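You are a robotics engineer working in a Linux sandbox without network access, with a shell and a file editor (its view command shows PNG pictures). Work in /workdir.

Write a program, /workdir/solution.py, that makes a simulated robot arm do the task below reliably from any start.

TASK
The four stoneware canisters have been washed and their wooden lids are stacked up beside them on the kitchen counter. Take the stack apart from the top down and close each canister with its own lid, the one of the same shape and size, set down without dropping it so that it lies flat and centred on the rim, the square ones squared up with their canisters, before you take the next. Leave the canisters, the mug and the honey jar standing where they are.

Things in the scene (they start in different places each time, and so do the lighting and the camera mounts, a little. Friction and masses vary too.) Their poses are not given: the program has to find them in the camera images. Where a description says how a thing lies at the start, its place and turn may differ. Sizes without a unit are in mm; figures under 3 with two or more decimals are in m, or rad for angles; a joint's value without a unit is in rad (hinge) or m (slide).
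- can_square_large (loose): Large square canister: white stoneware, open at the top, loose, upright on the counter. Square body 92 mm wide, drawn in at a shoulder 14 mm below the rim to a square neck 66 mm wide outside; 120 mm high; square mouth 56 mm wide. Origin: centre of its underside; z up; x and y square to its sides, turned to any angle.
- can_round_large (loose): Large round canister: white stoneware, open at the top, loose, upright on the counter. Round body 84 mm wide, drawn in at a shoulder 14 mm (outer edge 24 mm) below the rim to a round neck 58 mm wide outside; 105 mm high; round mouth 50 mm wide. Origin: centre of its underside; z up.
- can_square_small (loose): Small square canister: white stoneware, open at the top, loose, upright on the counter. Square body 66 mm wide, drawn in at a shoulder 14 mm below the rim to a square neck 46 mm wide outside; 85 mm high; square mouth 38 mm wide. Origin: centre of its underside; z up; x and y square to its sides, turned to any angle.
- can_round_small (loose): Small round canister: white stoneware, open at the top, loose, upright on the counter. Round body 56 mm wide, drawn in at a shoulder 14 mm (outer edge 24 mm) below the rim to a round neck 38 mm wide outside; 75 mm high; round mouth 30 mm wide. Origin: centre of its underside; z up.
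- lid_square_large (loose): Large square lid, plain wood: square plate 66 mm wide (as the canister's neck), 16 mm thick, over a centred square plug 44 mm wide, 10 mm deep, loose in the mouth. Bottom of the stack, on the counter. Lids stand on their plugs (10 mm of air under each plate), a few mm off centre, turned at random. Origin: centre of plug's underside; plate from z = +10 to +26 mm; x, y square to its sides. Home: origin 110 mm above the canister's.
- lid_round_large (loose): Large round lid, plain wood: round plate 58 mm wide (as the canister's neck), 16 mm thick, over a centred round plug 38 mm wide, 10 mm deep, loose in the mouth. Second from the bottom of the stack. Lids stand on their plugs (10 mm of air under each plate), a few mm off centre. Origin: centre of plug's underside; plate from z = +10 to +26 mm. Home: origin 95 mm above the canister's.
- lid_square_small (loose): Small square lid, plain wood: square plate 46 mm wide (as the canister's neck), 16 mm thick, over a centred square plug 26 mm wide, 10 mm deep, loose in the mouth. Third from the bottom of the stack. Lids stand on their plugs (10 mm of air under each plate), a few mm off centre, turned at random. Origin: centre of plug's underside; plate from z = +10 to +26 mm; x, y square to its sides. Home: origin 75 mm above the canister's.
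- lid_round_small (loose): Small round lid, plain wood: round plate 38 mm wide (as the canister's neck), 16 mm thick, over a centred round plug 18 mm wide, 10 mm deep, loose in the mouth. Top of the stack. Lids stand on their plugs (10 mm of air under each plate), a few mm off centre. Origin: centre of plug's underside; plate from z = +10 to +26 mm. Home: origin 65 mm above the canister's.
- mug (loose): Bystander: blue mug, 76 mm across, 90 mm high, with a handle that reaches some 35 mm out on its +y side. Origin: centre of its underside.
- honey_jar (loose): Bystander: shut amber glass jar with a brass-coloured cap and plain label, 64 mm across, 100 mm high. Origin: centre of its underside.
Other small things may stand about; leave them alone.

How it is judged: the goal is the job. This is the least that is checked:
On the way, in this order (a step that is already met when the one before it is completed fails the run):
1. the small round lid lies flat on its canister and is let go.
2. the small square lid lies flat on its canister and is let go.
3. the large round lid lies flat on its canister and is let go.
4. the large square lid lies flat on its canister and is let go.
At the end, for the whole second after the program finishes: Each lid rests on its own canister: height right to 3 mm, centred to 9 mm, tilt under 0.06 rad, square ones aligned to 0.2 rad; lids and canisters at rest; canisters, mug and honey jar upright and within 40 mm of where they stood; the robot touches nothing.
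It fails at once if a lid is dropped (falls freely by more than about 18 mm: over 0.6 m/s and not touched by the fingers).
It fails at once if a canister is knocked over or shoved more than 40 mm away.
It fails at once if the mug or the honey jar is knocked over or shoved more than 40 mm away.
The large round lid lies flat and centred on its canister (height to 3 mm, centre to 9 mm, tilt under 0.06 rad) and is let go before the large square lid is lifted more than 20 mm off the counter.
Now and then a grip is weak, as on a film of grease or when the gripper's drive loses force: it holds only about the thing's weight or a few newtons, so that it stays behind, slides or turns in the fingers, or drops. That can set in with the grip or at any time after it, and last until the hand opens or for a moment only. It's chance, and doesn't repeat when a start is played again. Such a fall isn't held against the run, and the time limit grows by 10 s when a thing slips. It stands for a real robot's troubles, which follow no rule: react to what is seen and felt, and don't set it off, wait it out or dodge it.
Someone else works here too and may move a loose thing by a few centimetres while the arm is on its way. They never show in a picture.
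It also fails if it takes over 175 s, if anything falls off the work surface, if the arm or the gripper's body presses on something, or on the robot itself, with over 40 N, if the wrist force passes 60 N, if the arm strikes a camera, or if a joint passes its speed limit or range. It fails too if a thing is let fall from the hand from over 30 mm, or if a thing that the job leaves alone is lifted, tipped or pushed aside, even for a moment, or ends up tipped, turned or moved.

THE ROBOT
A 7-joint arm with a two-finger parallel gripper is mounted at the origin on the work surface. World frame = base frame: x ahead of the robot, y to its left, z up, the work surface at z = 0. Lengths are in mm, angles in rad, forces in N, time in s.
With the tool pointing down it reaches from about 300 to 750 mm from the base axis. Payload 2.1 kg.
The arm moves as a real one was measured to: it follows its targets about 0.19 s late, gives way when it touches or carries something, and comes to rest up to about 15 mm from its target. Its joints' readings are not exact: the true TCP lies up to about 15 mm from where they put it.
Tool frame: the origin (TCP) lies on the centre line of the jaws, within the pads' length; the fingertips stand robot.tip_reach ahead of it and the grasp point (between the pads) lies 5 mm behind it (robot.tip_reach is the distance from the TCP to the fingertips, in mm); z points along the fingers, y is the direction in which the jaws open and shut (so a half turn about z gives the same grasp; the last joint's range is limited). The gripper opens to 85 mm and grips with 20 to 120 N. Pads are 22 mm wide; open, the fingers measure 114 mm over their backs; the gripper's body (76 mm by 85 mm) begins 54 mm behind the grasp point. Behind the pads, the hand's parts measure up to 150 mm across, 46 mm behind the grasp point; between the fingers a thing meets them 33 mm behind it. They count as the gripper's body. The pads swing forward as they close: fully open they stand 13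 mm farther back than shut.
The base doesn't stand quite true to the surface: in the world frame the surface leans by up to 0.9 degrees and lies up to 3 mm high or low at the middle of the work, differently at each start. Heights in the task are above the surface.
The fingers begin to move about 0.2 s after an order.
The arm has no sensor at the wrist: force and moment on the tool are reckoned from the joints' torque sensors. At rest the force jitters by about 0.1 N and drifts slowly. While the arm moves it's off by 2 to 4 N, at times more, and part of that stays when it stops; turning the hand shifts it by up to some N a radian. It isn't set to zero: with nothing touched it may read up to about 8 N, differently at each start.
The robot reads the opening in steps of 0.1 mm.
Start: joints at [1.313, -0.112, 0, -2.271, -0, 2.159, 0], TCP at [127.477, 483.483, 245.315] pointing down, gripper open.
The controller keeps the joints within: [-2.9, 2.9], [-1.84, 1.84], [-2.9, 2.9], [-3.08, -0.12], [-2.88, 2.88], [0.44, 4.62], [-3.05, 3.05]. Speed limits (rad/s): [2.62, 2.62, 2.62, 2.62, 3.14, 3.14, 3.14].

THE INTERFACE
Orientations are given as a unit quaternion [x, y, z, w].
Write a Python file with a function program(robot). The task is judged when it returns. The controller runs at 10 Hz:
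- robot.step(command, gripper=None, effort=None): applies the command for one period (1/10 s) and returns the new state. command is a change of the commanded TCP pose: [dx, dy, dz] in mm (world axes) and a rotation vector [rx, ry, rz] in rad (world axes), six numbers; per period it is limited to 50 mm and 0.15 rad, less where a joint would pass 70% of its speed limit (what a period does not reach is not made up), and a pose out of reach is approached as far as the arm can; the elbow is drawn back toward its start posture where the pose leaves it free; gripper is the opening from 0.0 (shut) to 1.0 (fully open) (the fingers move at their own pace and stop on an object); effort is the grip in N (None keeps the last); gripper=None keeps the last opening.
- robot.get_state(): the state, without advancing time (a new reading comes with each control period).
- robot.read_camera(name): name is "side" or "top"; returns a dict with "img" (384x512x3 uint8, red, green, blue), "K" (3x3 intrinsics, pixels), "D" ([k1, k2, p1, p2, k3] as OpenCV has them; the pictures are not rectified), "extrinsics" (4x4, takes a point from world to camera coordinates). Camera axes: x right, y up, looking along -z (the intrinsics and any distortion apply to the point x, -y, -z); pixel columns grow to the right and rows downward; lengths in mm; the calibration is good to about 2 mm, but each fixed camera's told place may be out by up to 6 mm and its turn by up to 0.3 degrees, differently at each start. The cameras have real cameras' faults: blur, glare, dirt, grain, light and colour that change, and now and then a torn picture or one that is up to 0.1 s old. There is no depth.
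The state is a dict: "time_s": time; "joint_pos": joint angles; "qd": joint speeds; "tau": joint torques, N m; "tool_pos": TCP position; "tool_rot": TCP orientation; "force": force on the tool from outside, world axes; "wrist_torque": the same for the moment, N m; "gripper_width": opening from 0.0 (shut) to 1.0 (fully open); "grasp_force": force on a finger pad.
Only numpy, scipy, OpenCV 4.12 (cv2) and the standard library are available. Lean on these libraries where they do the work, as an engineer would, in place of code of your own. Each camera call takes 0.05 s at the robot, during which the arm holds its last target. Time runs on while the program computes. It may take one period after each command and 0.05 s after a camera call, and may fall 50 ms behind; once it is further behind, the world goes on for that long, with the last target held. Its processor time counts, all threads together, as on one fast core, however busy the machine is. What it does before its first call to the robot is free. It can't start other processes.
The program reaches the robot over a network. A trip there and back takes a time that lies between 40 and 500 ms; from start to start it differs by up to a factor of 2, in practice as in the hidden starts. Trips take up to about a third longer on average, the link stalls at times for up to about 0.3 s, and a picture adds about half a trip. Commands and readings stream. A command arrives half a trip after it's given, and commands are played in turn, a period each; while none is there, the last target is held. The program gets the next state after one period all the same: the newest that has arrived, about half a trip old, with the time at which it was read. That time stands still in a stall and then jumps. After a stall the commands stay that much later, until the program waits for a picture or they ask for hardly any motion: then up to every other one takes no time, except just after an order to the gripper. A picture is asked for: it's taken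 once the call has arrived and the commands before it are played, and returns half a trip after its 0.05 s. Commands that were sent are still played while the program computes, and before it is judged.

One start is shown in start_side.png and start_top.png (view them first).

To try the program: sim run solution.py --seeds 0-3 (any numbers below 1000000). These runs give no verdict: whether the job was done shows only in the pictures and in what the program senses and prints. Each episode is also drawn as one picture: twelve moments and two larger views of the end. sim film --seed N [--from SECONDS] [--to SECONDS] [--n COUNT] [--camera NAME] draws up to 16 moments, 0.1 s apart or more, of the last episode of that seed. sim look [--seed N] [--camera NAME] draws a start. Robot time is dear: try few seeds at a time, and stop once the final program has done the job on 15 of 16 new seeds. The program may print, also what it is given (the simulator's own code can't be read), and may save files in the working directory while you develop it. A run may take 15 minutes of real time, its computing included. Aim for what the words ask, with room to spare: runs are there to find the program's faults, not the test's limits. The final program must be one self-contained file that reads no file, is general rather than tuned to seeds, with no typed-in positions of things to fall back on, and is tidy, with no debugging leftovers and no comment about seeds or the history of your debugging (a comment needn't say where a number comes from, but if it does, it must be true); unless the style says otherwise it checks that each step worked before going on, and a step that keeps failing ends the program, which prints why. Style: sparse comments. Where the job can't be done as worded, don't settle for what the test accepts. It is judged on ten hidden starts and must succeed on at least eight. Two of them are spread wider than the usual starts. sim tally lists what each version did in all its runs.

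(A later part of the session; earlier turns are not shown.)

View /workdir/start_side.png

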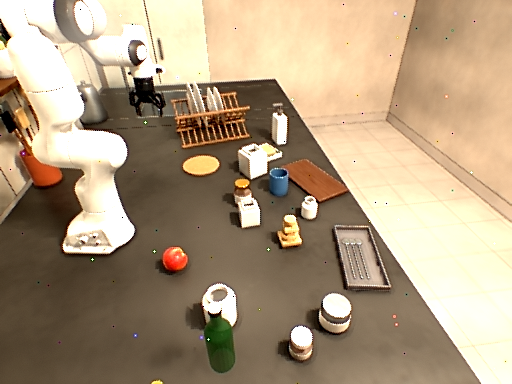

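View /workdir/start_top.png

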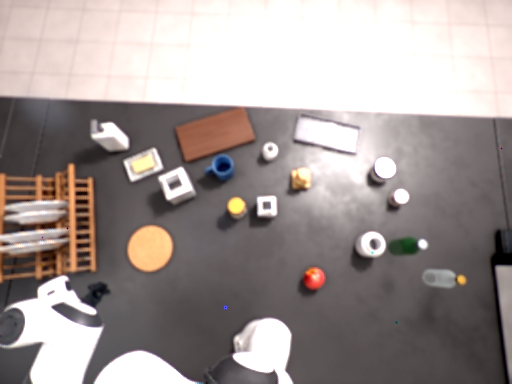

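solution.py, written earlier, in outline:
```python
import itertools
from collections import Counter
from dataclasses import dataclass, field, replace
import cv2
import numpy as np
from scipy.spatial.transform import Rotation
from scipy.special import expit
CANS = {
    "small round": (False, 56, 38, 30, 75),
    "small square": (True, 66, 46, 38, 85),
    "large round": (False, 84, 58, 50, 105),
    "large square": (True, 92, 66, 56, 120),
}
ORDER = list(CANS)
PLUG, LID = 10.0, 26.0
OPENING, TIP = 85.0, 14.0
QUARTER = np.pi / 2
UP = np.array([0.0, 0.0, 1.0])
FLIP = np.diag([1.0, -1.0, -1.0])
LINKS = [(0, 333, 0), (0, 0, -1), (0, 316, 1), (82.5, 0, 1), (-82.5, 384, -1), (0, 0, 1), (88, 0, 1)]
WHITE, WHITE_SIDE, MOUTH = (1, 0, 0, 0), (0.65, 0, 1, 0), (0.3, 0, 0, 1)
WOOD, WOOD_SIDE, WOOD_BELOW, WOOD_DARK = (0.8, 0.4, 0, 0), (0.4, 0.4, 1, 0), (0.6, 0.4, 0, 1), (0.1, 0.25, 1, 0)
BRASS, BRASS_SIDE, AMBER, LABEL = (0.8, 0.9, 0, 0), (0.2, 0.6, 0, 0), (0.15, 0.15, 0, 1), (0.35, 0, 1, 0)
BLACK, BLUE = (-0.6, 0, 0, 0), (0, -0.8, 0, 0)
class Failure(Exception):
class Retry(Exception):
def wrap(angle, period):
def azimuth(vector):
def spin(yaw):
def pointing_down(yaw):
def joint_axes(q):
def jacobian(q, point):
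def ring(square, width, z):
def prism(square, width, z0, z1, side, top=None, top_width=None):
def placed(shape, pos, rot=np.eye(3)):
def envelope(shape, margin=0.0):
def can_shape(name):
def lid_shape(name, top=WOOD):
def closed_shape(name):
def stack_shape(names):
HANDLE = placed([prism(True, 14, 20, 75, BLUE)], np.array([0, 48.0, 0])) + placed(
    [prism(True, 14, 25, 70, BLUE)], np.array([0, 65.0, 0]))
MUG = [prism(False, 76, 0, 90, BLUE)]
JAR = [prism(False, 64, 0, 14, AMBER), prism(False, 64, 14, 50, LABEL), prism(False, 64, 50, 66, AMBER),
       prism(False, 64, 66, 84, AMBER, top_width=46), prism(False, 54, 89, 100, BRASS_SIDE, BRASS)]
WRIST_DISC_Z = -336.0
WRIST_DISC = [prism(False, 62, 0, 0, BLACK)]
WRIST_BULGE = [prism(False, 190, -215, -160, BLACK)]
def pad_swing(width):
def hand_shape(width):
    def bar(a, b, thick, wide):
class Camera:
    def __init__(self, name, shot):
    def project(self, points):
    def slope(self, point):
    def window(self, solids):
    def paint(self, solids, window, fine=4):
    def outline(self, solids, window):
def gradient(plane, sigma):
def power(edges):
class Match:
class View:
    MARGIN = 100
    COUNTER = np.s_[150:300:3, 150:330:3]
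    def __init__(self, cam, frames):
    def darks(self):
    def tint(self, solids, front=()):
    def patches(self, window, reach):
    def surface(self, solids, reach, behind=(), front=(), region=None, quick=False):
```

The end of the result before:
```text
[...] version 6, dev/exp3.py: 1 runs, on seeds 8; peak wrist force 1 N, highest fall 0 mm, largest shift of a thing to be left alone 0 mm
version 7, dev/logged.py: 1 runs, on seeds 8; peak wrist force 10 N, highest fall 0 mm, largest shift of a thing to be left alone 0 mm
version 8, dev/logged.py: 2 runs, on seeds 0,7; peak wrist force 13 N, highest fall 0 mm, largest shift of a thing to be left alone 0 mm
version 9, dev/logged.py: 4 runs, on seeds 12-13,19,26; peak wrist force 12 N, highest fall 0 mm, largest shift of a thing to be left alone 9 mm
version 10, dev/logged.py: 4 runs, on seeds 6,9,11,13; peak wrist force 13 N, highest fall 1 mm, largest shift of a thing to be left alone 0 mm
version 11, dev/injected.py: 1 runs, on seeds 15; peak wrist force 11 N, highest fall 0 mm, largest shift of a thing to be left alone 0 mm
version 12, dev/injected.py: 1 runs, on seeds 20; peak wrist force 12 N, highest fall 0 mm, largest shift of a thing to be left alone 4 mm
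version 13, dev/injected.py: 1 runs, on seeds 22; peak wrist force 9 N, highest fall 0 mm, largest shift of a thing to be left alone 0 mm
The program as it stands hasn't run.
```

```bash
cd /workdir && sed -n 1098,1220p solution.py; cat dev/log_22.txt; cat dev/log_20.txt; grep -l "shift" dev/log_*.txt; grep -h "peaks" dev/log_{12,13,19,26}.txt
```

```text

    def back_off(self, name):
        """Lets go of whatever is between the fingers and lifts the hand clear."""
        self.scene.held = None
        self.set_jaws(min(CANS[name][2] + 26, OPENING))
        self.rise(30)

    def covered(self, name, expected):
        """Whether a canister looks closed rather than open."""
        can = self.scene.things[name]
        plate = replace(can, shape=closed_shape(name)[-1:])
        for view in self.showing(can):
            before = next(v for v in self.first_views if v.cam is view.cam)
            solids, hiding = self.scene.solids(view.cam, plate), self.scene.hiding(view.cam, can.base)
            if view.tint(solids, hiding) > max(before.tint(solids, hiding), 0) + 0.08:
                return True
        return self.fit_of(can, closed_shape(name)) > self.fit_of(can, can_shape(name)) - (0.05 if expected else 0)

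    def find_lid(self, name, seated, misses):
        """Where a lid is now, and the thing it lies on or is; None once it lies well on its canister.

        The more times running it was felt to sit, the more it takes for the pictures to overrule that.
        """
        scene, rest = self.scene, ORDER[ORDER.index(name):]
        can = scene.things[name]
        self.lookout([can] + [self.stack] * (len(rest) > 1 or not seated), [scene.things[n] for n in rest[1:2]])
        self.bring_into_view(can)
        if self.covered(name, seated):
            spread = 5 if seated else 8
            lid, (x, y, z) = self.lid_upon(name, can, CANS[name][4] - PLUG, can_shape(name), (spread, spread, 4))
            aside, turn = np.hypot(x, y), abs(wrap(lid.yaw - can.yaw, QUARTER))
            print(f"the {name} lid lies {aside:.1f} mm off centre, {z:.1f} mm high, turned {turn:.2f} rad")
            if seated > 1:
                well = aside < 12 and turn < 0.4
            elif seated:
                well = aside < 9.5 and z < 8 and (aside < 6.5 or z < 4) and turn < 0.25
            else:
                well = aside < 5.5 and z < 5 and turn < 0.12
            can.shape = closed_shape(name)
            return None if well else (lid, can)
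        can.shape = can_shape(name)
        self.bring_into_view(self.stack)
        without = self.stack_fit(rest[1:]) if rest[1:] else 0.25
        if self.stack_fit(rest) < without or misses > 1:
            self.set_stack(rest[1:])
            fallen = self.find_fallen(name)
            if fallen:
                return fallen, fallen
            if misses > 1:
                raise Failure(f"the {name} lid is lost")
            self.bring_into_view(self.stack)
        self.set_stack(rest)
        return self.lid_on_stack(name), self.stack

    def stack_fit(self, names):
        shape = stack_shape(names)
        return (self.fit_of(self.stack, shape) + self.fit_of(self.stack, shape[-1:])) / 2

    def find_fallen(self, name):
        """Searches the counter for a lid that was not there at the start."""
        scene, square = self.scene, CANS[name][0]
        shape = lid_shape(name)
        for _ in range(2):
            views, taken = self.views, [scene.point(t)[0] for t in scene.things.values()]
            top, before = views[1], self.first_views[1]
            for s in search_counter(views, shape, SQUARE_YAWS if square else [0.0], 16):
                solids = placed(shape, s.pos, spin(s.yaw))
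                now = top.match(solids, 2).quality
                vacated = np.linalg.norm(s.pos - self.stack.base) < 50
                if (now > 0.35 and (vacated or before.match(solids, 2).quality < 0.6 * now)
                        and all(np.linalg.norm(s.pos - p) > 45 for p in taken)
                        and in_view(top.cam, self.arm.state["joint_pos"], s.pos)):
                    lid = Thing(f"{name} lid", shape, s.pos, s.yaw, scene.fit.unknowns(8, 8, 5), scene.new_site(),
                                square, looks=RESTING_LID_LOOKS)
                    self.measure_lid(lid, any_turn=True)
                    if self.fit_of(lid, placed(shape[::-1], UP * LID, FLIP)) > 1.15 * self.fit_of(lid, shape):
                        raise Failure(f"the {name} lid lies upside down")
                    print(f"the {name} lid has fallen to {s.pos[:2].round()}")
                    self.touched = False
                    return lid
            self.lookout([replace(self.stack, base=self.arm.pose.pos * [1.2, 1.2, 0])])
        return None

    def bring_into_view(self, thing):
        if not any(v.cam.name == "top" for v in self.showing(thing)):
            self.lookout([thing])

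    def close(self, name):
        scene = self.scene
        self.bring_into_view(self.stack)
        found, wary, seated, misses = (self.lid_on_stack(name), self.stack), True, 0, 0
        for _ in range(6):
            try:
                self.pick(name, *found, wary)
                self.set_stack(ORDER[ORDER.index(name) + 1:])
                scene.things[name].shape = can_shape(name)
                wary, misses = True, 0
                seated = seated + 1 if self.place(name) else 0
                scene.things[name].shape = closed_shape(name)
            except Retry as why:
                print(f"{name} lid: {why}")
                seated = 0
                if not scene.held:
                    wary, misses = not wary, misses + 1
                self.back_off(name)
            found = self.find_lid(name, seated, misses)
            if not found:
                return
        raise Failure(f"the {name} lid is still not on its canister after six tries")


def program(robot):
    try:
        job = Job(robot)
        for name in ORDER:
            job.close(name)
        print("all four canisters are closed")
    except Failure as why:
        print(f"stopped: {why}")
seed 22: ran (103.55 s, 4.02 s of it while the program computed)
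  peaks: {'wrist_N': 8.82, 'joint_speed': 0.53}
  printed:
       6.3 frames {'side': 1, 'top': 3} {'small round': [523, 265], 'small square': [572, -372], 'large round': [528, -60], 'large square': [604, -190], 'stack': [680, -19], 'mug': [404, 307], 'jar': [432, 121]}
           side-lid(-0.0,-0.3)q0.47 top-lid(-0.1,0.2)q0.71
           grip(0.00,0) gap 65 disc(2.5,0.0)q0.71 hand(-0.0,0.3)q0.76 | hover@  11.4 True w63.9 f0
      14.6 descend contact True off [ -0.6   0.2 -10. ] yaw 0.01
           touch residual 0.3 +- 2.1
      18.7 descend contact False off [ 0.4 -1.4 -1.1] yaw 0.01
      19.7 gripped 35.5 force 49.9
    >>> inject askew small round
           grip(-1.57,0) gap 32 disc(-1.2,0.0)q0.45 hand(-0.5,-0.2)q0.60 held(-0.7,-1.5)q0.47 | hover@  24.7 True w35.5 f50
      29.1 descend contact True off [-1.  -0.1 -6.9] yaw -1.56
           hand(0.2,-1.0)q0.61 disc(-0.5,1.3)q0.36 | lookout@  33.9 side-lid(0.2,-0.2)q0.61 top-lid(0.1,0.0)q0.68
    the small round lid lies 0.4 mm off centre, 0.9 mm high, turned 0.00 rad
           side-lid(-0.2,-0.1)q0.57 top-lid(-0.5,0.1)q0.88
           grip(-0.29,0) gap 54 disc(0.2,-0.2)q0.76 hand(-0.2,-0.6)q0.77 | hover@  38.3 True w72.0 f0
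      42.3 descend contact False off [ 0.1 -0.3 -1.1] yaw -0.28
      43.4 gripped 44.6 force 50.6
    >>> inject askew small square
           grip(-1.35,0) gap 85 disc(-0.1,0.4)q0.49 hand(0.2,0.1)q0.60 held(-0.7,-1.6)q0.29 | hover@  48.2 True w44.6 f50
      51.8 descend contact True off [ -0.8   0.7 -11.4] yaw -1.34
           hand(0.5,-0.2)q0.62 disc(-0.2,0.2)q0.59 | lookout@  56.7 fit[small square,3]=0.47 fit[small square,3]=0.43 side-lid(0.8,-2.2)q0.47 top-lid(-0.2,-0.1)q0.61
    the small square lid lies 2.6 mm off centre, 4.2 mm high, turned 0.05 rad
           side-lid(-0.0,0.0)q0.58 top-lid(-0.5,-0.0)q0.90
           grip(-0.00,0) gap 57 disc(0.3,-0.1)q0.73 hand(-0.1,0.2)q0.69 | hover@  61.5 True w84.1 f0
      65.3 descend contact False off [-0.5  0.4 -1.2] yaw 0.01
      66.4 gripped 55.7 force 53.0
    >>> inject askew large round
           grip(1.57,0) gap 63 disc(0.1,-0.1)q0.65 hand(-0.2,0.4)q0.69 held(-0.8,-0.7)q0.53 | hover@  71.6 True w55.7 f53
      74.3 descend contact True off [ -1.1  -1.3 -18.4] yaw 1.58
           hand(-0.2,0.1)q0.56 disc(-0.1,0.0)q0.47 | lookout@  79.0 side-lid(-0.1,-0.8)q0.45 top-lid(0.5,0.1)q0.79
    the large round lid lies 1.5 mm off centre, 3.7 mm high, turned 0.00 rad
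           side-lid(0.4,-0.2)q0.76 top-lid(0.1,-0.6)q0.84
           grip(-0.30,0) gap 48 disc(0.1,-0.3)q0.76 hand(-0.2,-0.5)q0.76 | hover@  84.4 True w85.0 f0
      88.5 descend contact False off [-0.1  0.1 -1.2] yaw -0.29
      89.5 gripped 64.2 force 58.6
    >>> inject askew large square
           grip(-1.02,0) gap 100 disc(0.8,-0.5)q0.61 hand(0.3,0.0)q0.75 held(-0.8,-0.7)q0.29 | hover@  93.6 True w64.2 f58
      96.9 descend contact True off [ -0.7   0.4 -10.2] yaw -1.01
           hand(0.2,-0.3)q0.57 disc(-0.3,0.2)q0.48 | lookout@ 101.9 side-lid(0.8,-1.4)q0.55 top-lid(-0.3,0.2)q0.67
    the large square lid lies 1.6 mm off centre, 3.2 mm high, turned 0.02 rad
    all four canisters are closed
     102.0 joints [  1.7   4.3   0.8  -3.8  19.8 -11.5  -0. ] disc [-1.4  0.3 -1.5] hand [-0.  -0.2 -3. ] lean [-2.   0.3] n 106
seed 22 drawn, picture: /workdir/pics/film_51_22.png
seed 20: ran (125.65 s, 4.4 s of it while the program computed)
  peaks: {'wrist_N': 11.47, 'joint_speed': 0.52}
  printed:
       5.1 frames {'side': 1, 'top': 3} {'small round': [472, -134], 'small square': [539, 5], 'large round': [558, 189], 'large square': [676, 48], 'stack': [565, -252], 'mug': [674, 216], 'jar': [427, -300]}
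           side-lid(-0.1,-0.3)q0.63 top-lid(-0.4,-0.2)q0.60
           grip(0.00,0) gap 88 disc(0.7,-1.0)q0.47 hand(0.4,1.9)q0.59 | hover@  10.0 True w63.9 f0
      13.0 descend contact True off [-0.4  0.4 -7.6] yaw 0.01
           touch residual 3.2 +- 1.9
      16.5 descend contact False off [ 0.  -0.5 -0.8] yaw 0.01
      17.4 gripped 35.6 force 49.8
    >>> inject askew small round
           grip(1.57,0) gap 82 disc(-0.6,-0.6)q0.55 hand(-0.2,0.1)q0.70 held(-0.0,-0.8)q0.62 | hover@  21.7 True w35.6 f50
      24.5 descend contact True off [ -0.7  -0.4 -17.5] yaw 1.58
           hand(0.1,-0.0)q0.65 disc(-0.3,0.3)q0.40 | lookout@  28.8 side-lid(-0.0,-0.3)q0.65 top-lid(0.1,-0.2)q0.86
    the small round lid lies 0.3 mm off centre, 1.2 mm high, turned 0.00 rad
           side-lid(0.3,-0.1)q0.70 top-lid(-0.2,-0.1)q0.81
           grip(0.43,0) gap 62 disc(-0.0,-0.5)q0.56 hand(0.3,-0.2)q0.60 | hover@  32.1 True w72.0 f0
      35.3 descend contact False off [ 0.1 -0.1 -0.8] yaw 0.43
      36.3 gripped 44.5 force 52.2
    the grip on the small square lid gave way
    >>> inject askew small square
           grip(1.97,0) gap 30 disc(-0.6,-0.6)q0.65 hand(0.3,-1.3)q0.54 held(-0.7,2.8)q0.48 | hover@  40.8 True w43.8 f53
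      43.9 descend contact True off [ -0.7  -0.7 -12.2] yaw 1.98
           hand(-0.4,0.9)q0.65 disc(0.2,0.1)q0.39 | lookout@  48.2 side-lid(-0.2,-0.5)q0.44 top-lid(-0.0,-0.3)q0.79
    the small square lid lies 0.2 mm off centre, 2.2 mm high, turned 0.17 rad
           grip(0.57,0) gap 69 disc(-0.3,-0.1)q0.63 hand(-0.3,0.2)q0.60 | hover@  51.5 True w72.0 f0
      54.9 descend contact False off [-0.1 -0.2 -1. ] yaw 0.58
      55.7 gripped 49.9 force 45.0
    the grip on the small square lid is crooked
      57.7 gripped 57.3 force 51.9
    small square lid: the fingers closed to 57.3 mm on a 46 mm lid
           hand(-0.3,-0.0)q0.45 disc(-0.7,0.4)q0.50 | lookout@  62.2 side-lid(-0.3,-0.6)q0.55 top-lid(0.2,-0.7)q0.86
    the small square lid lies 0.9 mm off centre, 3.0 mm high, turned 0.13 rad
           grip(0.52,0) gap 70 disc(0.1,0.0)q0.62 hand(-0.0,-0.1)q0.60 | hover@  65.5 True w72.0 f0
      68.5 descend contact False off [ 0.  -0.2 -1. ] yaw 0.53
      69.4 gripped 47.4 force 47.6
    the grip on the small square lid is crooked
      71.7 gripped 52.7 force 42.7
    the grip on the small square lid is crooked
      74.1 gripped 44.1 force 50.5
           grip(-1.17,0) gap 30 disc(0.0,-0.2)q0.61 hand(0.1,0.1)q0.61 held(-1.1,-0.5)q0.22 | hover@  78.4 True w44.1 f51
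      81.3 descend contact True off [  0.3   0.1 -10.5] yaw -1.17
           touch residual -2.5 +- 1.3
           hand(0.0,0.2)q0.60 disc(-0.1,0.1)q0.43 | lookout@  85.9 side-lid(0.4,-0.2)q0.43 top-lid(0.1,-1.1)q0.88
    the small square lid lies 3.2 mm off centre, 0.9 mm high, turned 0.02 rad
           side-lid(-0.2,-0.2)q0.72 top-lid(-0.1,0.5)q0.79
           grip(0.00,0) gap 65 disc(0.0,-0.1)q0.54 hand(0.1,-0.1)q0.64 | hover@  89.6 True w84.1 f0
      92.7 descend contact False off [-0.3  0.  -1.2] yaw 0.00
      93.5 gripped 55.6 force 53.1
    >>> inject askew large round
           grip(1.57,0) gap 31 disc(-0.3,0.0)q0.43 hand(-0.1,0.2)q0.58 held(-0.1,0.1)q0.51 | hover@  97.8 True w55.6 f53
     100.4 descend contact True off [ -0.8   0.  -17.2] yaw 1.57
           hand(-0.3,-0.7)q0.46 disc(0.1,0.1)q0.48 | lookout@ 104.3 side-lid(-0.3,0.3)q0.46 top-lid(-0.3,-0.2)q0.94
    the large round lid lies 1.1 mm off centre, -1.1 mm high, turned 0.00 rad
           side-lid(0.3,-0.6)q0.66 top-lid(-0.0,-0.1)q0.89
           grip(-0.15,0) gap 64 disc(-0.0,-0.3)q0.57 hand(0.2,-0.2)q0.60 | hover@ 109.0 True w85.0 f0
     112.6 descend contact False off [-0.1 -0.  -1. ] yaw -0.14
     113.5 gripped 64.2 force 58.9
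    >>> inject askew large square
           grip(-1.04,0) gap 65 disc(-0.2,-0.5)q0.70 hand(0.4,0.4)q0.67 held(-0.1,2.5)q0.50 | hover@ 117.1 True w63.8 f58
     120.1 descend contact True off [  0.6   0.8 -15.6] yaw -1.04
           hand(0.1,0.0)q0.49 disc(-0.2,0.1)q0.54 | lookout@ 124.1 side-lid(-0.6,-0.1)q0.53 top-lid(0.5,-0.4)q0.69
    the large square lid lies 1.7 mm off centre, 2.0 mm high, turned 0.06 rad
    all four canisters are closed
     124.2 joints [ 5.6  8.8 -0.4 -3.4 11.6 -9.9 -0. ] disc [-1.2 -0.6 -1. ] hand [ 0.1  0.  -2.9] lean [-4.3 -7.9] n 124
seed 20 drawn, picture: /workdir/pics/film_50_20.png
  peaks: {'wrist_N': 10.6, 'joint_speed': 0.44}
  peaks: {'wrist_N': 9.91, 'joint_speed': 0.52}
  peaks: {'wrist_N': 9.57, 'joint_speed': 0.58}
  peaks: {'wrist_N': 12.46, 'joint_speed': 0.58}
```

```bash
cd /workdir && for s in 0 7 8 26 12 19 13 6 11 9 15; do echo "== $s"; grep -E "off centre|bears|grip on|held\(" dev/log_$s.txt | sed -E 's/.*(held\([^)]*\)q[0-9.]*).*/\1/' | tr '\n' ';' | sed 's/ the / /g; s/ lid lies//g; s/mm off centre/off/g'; echo; done; cat dev/replay.py; python3 - <<'E'
import pickle,sys
sys.path.insert(0,'.')
from solution import *
L=pickle.load(open('data/run22.pkl','rb'))
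for c,d,s in L['pics'][:4:3]:
    cam=Camera(c,d);print(c,cam.pos,cam.slope(np.array([550,0,100.])))
E
```

```text
== 0
held(1.9,-1.0)q0.55;    small round 1.3 off, -0.9 mm high, turned 0.00 rad;held(0.3,0.9)q0.56;    small square 1.9 off, -2.3 mm high, turned 0.04 rad;held(-0.3,-0.5)q0.51;    large round 1.6 off, 0.5 mm high, turned 0.00 rad;held(-0.0,0.1)q0.52;    large square 6.9 off, -5.0 mm high, turned 0.03 rad;
== 7
held(-0.3,-0.3)q0.49;    small round 1.4 off, -0.7 mm high, turned 0.00 rad;held(-0.3,0.5)q0.48;    small square lid bears 9.8 mm high;    small square lid bears 9.8 mm high;    small square 0.6 off, -2.4 mm high, turned -0.07 rad;held(-0.4,-2.0)q0.29;    large round 1.2 off, -1.4 mm high, turned 0.00 rad;held(-0.9,-0.4)q0.37;    large square 1.4 off, -2.1 mm high, turned 0.10 rad;
== 8
held(-1.3,-4.6)q0.00;    small round lid on its canister: fit 0.75, off centre 0.4, 0.0 mm, -6.1 mm high, turned 0.00;held(-0.9,-0.2)q0.66;    small square lid on its canister: fit 0.79, off centre -0.1, 0.8 mm, -0.4 mm high, turned 0.07;held(-0.7,-0.9)q0.49;    large round lid on its canister: fit 0.67, off centre 0.3, -2.0 mm, 1.7 mm high, turned 0.00;held(-0.6,0.2)q0.50;    large square lid on its canister: fit 0.72, off centre 2.4, 1.8 mm, -2.6 mm high, turned -0.07;
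== 26
held(-0.6,0.9)q0.58;    small round 0.8 off, -2.8 mm high, turned 0.00 rad;held(0.6,-1.6)q0.56;    small square 1.9 off, -1.9 mm high, turned 0.01 rad;held(-0.1,-0.5)q0.63;    large round 1.4 off, -2.2 mm high, turned 0.00 rad;held(-0.3,0.2)q0.30;    large square 2.2 off, 0.8 mm high, turned -0.05 rad;
== 12
held(-0.1,-0.2)q0.47;    small round 1.1 off, -3.4 mm high, turned 0.00 rad;held(0.0,-0.3)q0.36;    small square 1.3 off, -3.0 mm high, turned -0.17 rad;held(-0.1,-1.2)q0.47;    large round 2.5 off, -0.8 mm high, turned 0.00 rad;held(0.3,-0.7)q0.51;    large square 1.8 off, -1.2 mm high, turned -0.03 rad;
== 19
held(-0.4,0.5)q0.56;    small round 0.7 off, -4.2 mm high, turned 0.00 rad;held(-0.1,-0.4)q0.58;    small square 2.1 off, -2.8 mm high, turned -0.00 rad;held(-0.5,-1.0)q0.44;    large round 1.3 off, -2.6 mm high, turned 0.00 rad;held(-0.1,-0.0)q0.56;    large square 2.2 off, -3.1 mm high, turned 0.07 rad;
== 13
held(-0.3,-1.5)q0.62;    small round 0.5 off, 1.4 mm high, turned 0.00 rad;held(0.2,0.0)q0.50;    small square 1.4 off, 1.0 mm high, turned 0.12 rad;held(0.2,-0.0)q0.61;    large round 0.9 off, 2.6 mm high, turned 0.00 rad;held(-0.3,0.6)q0.54;    large square 2.0 off, 0.0 mm high, turned 0.01 rad;
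== 6
held(0.7,-2.3)q0.37;    small round lid bears 9.5 mm high;    small round lid bears 19.2 mm high;    small round 0.1 off, 1.6 mm high, turned 0.00 rad;held(-3.6,-1.8)q0.00;    small square 4.7 off, -3.9 mm high, turned 0.13 rad;held(0.3,-3.6)q0.00;    large round 2.2 off, 0.7 mm high, turned 0.00 rad;held(-1.8,-1.0)q0.26;    large square 2.4 off, -3.2 mm high, turned 0.01 rad;
== 11
held(-0.2,-0.6)q0.35;    small round 1.1 off, 0.2 mm high, turned 0.00 rad;held(-0.2,0.5)q0.36;    small square 0.8 off, 1.3 mm high, turned 0.16 rad;held(0.2,0.6)q0.62;    large round 3.4 off, -0.3 mm high, turned 0.00 rad;held(0.1,0.5)q0.35;    large square 4.3 off, -3.0 mm high, turned 0.00 rad;
== 9
held(0.1,-0.3)q0.66;    small round 3.1 off, -1.0 mm high, turned 0.00 rad;    grip on small square lid is weak; gripping again;held(-0.3,0.7)q0.70;    small square 2.5 off, 1.6 mm high, turned 0.04 rad;held(0.1,-0.3)q0.53;    large round 2.3 off, 3.0 mm high, turned 0.00 rad;held(-0.8,-0.2)q0.48;    large square 5.5 off, 4.6 mm high, turned 0.07 rad;
== 15
held(-0.0,-0.0)q0.67;    small round 0.7 off, -0.4 mm high, turned 0.00 rad;    grip on small square lid is crooked;    grip on small square lid is weak;held(-0.2,-0.0)q0.74;    small square 1.7 off, 2.3 mm high, turned 0.23 rad;held(-0.2,0.2)q0.65;    large round 1.8 off, 1.5 mm high, turned 0.00 rad;held(-1.0,-0.7)q0.35;    large square 3.1 off, 1.7 mm high, turned 0.02 rad;
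import sys,pickle,glob,os
L=pickle.load(open('data/run%s.pkl'%sys.argv[1],'rb'))
class Rb:
    def __init__(s): s.j=0;s.st=dict(L['pics'][0][2],time_s=0.)
    def get_state(s): return s.st
    def step(s,c,**k): return s.st
    def read_camera(s,n):
        c,d,s.st=L['pics'][s.j];s.j+=1;assert c==n;return d
rb=Rb();exec(open('solution.py').read());calls=list(L['calls'])
def stub(nm):
    def f(self,*a):
        n,r,st,w=calls.pop(0);assert n==nm,(n,nm);rb.st=self.arm.state=st;self.arm.weakest_grip=w;return r
    setattr(Job,nm,f)
for nm in('descend','travel','set_jaws','rise'): stub(nm)
exec(open('dev/tail.py').read());DEEP=True;program(rb)
for f in glob.glob('data/last_*'): os.rename(f,'data/run%sr.pkl'%sys.argv[1])
side [ 380.96693938 -900.68258133  760.16155065] [[ 0.2767736  -0.0504869   0.00198621]
 [-0.02771723 -0.16199287 -0.22810974]]
top [ 262.37199357   16.57479415 1187.4666603 ] [[ 0.01334646 -0.27777869  0.00776386]
 [-0.26830196 -0.01461211 -0.07074145]]
```

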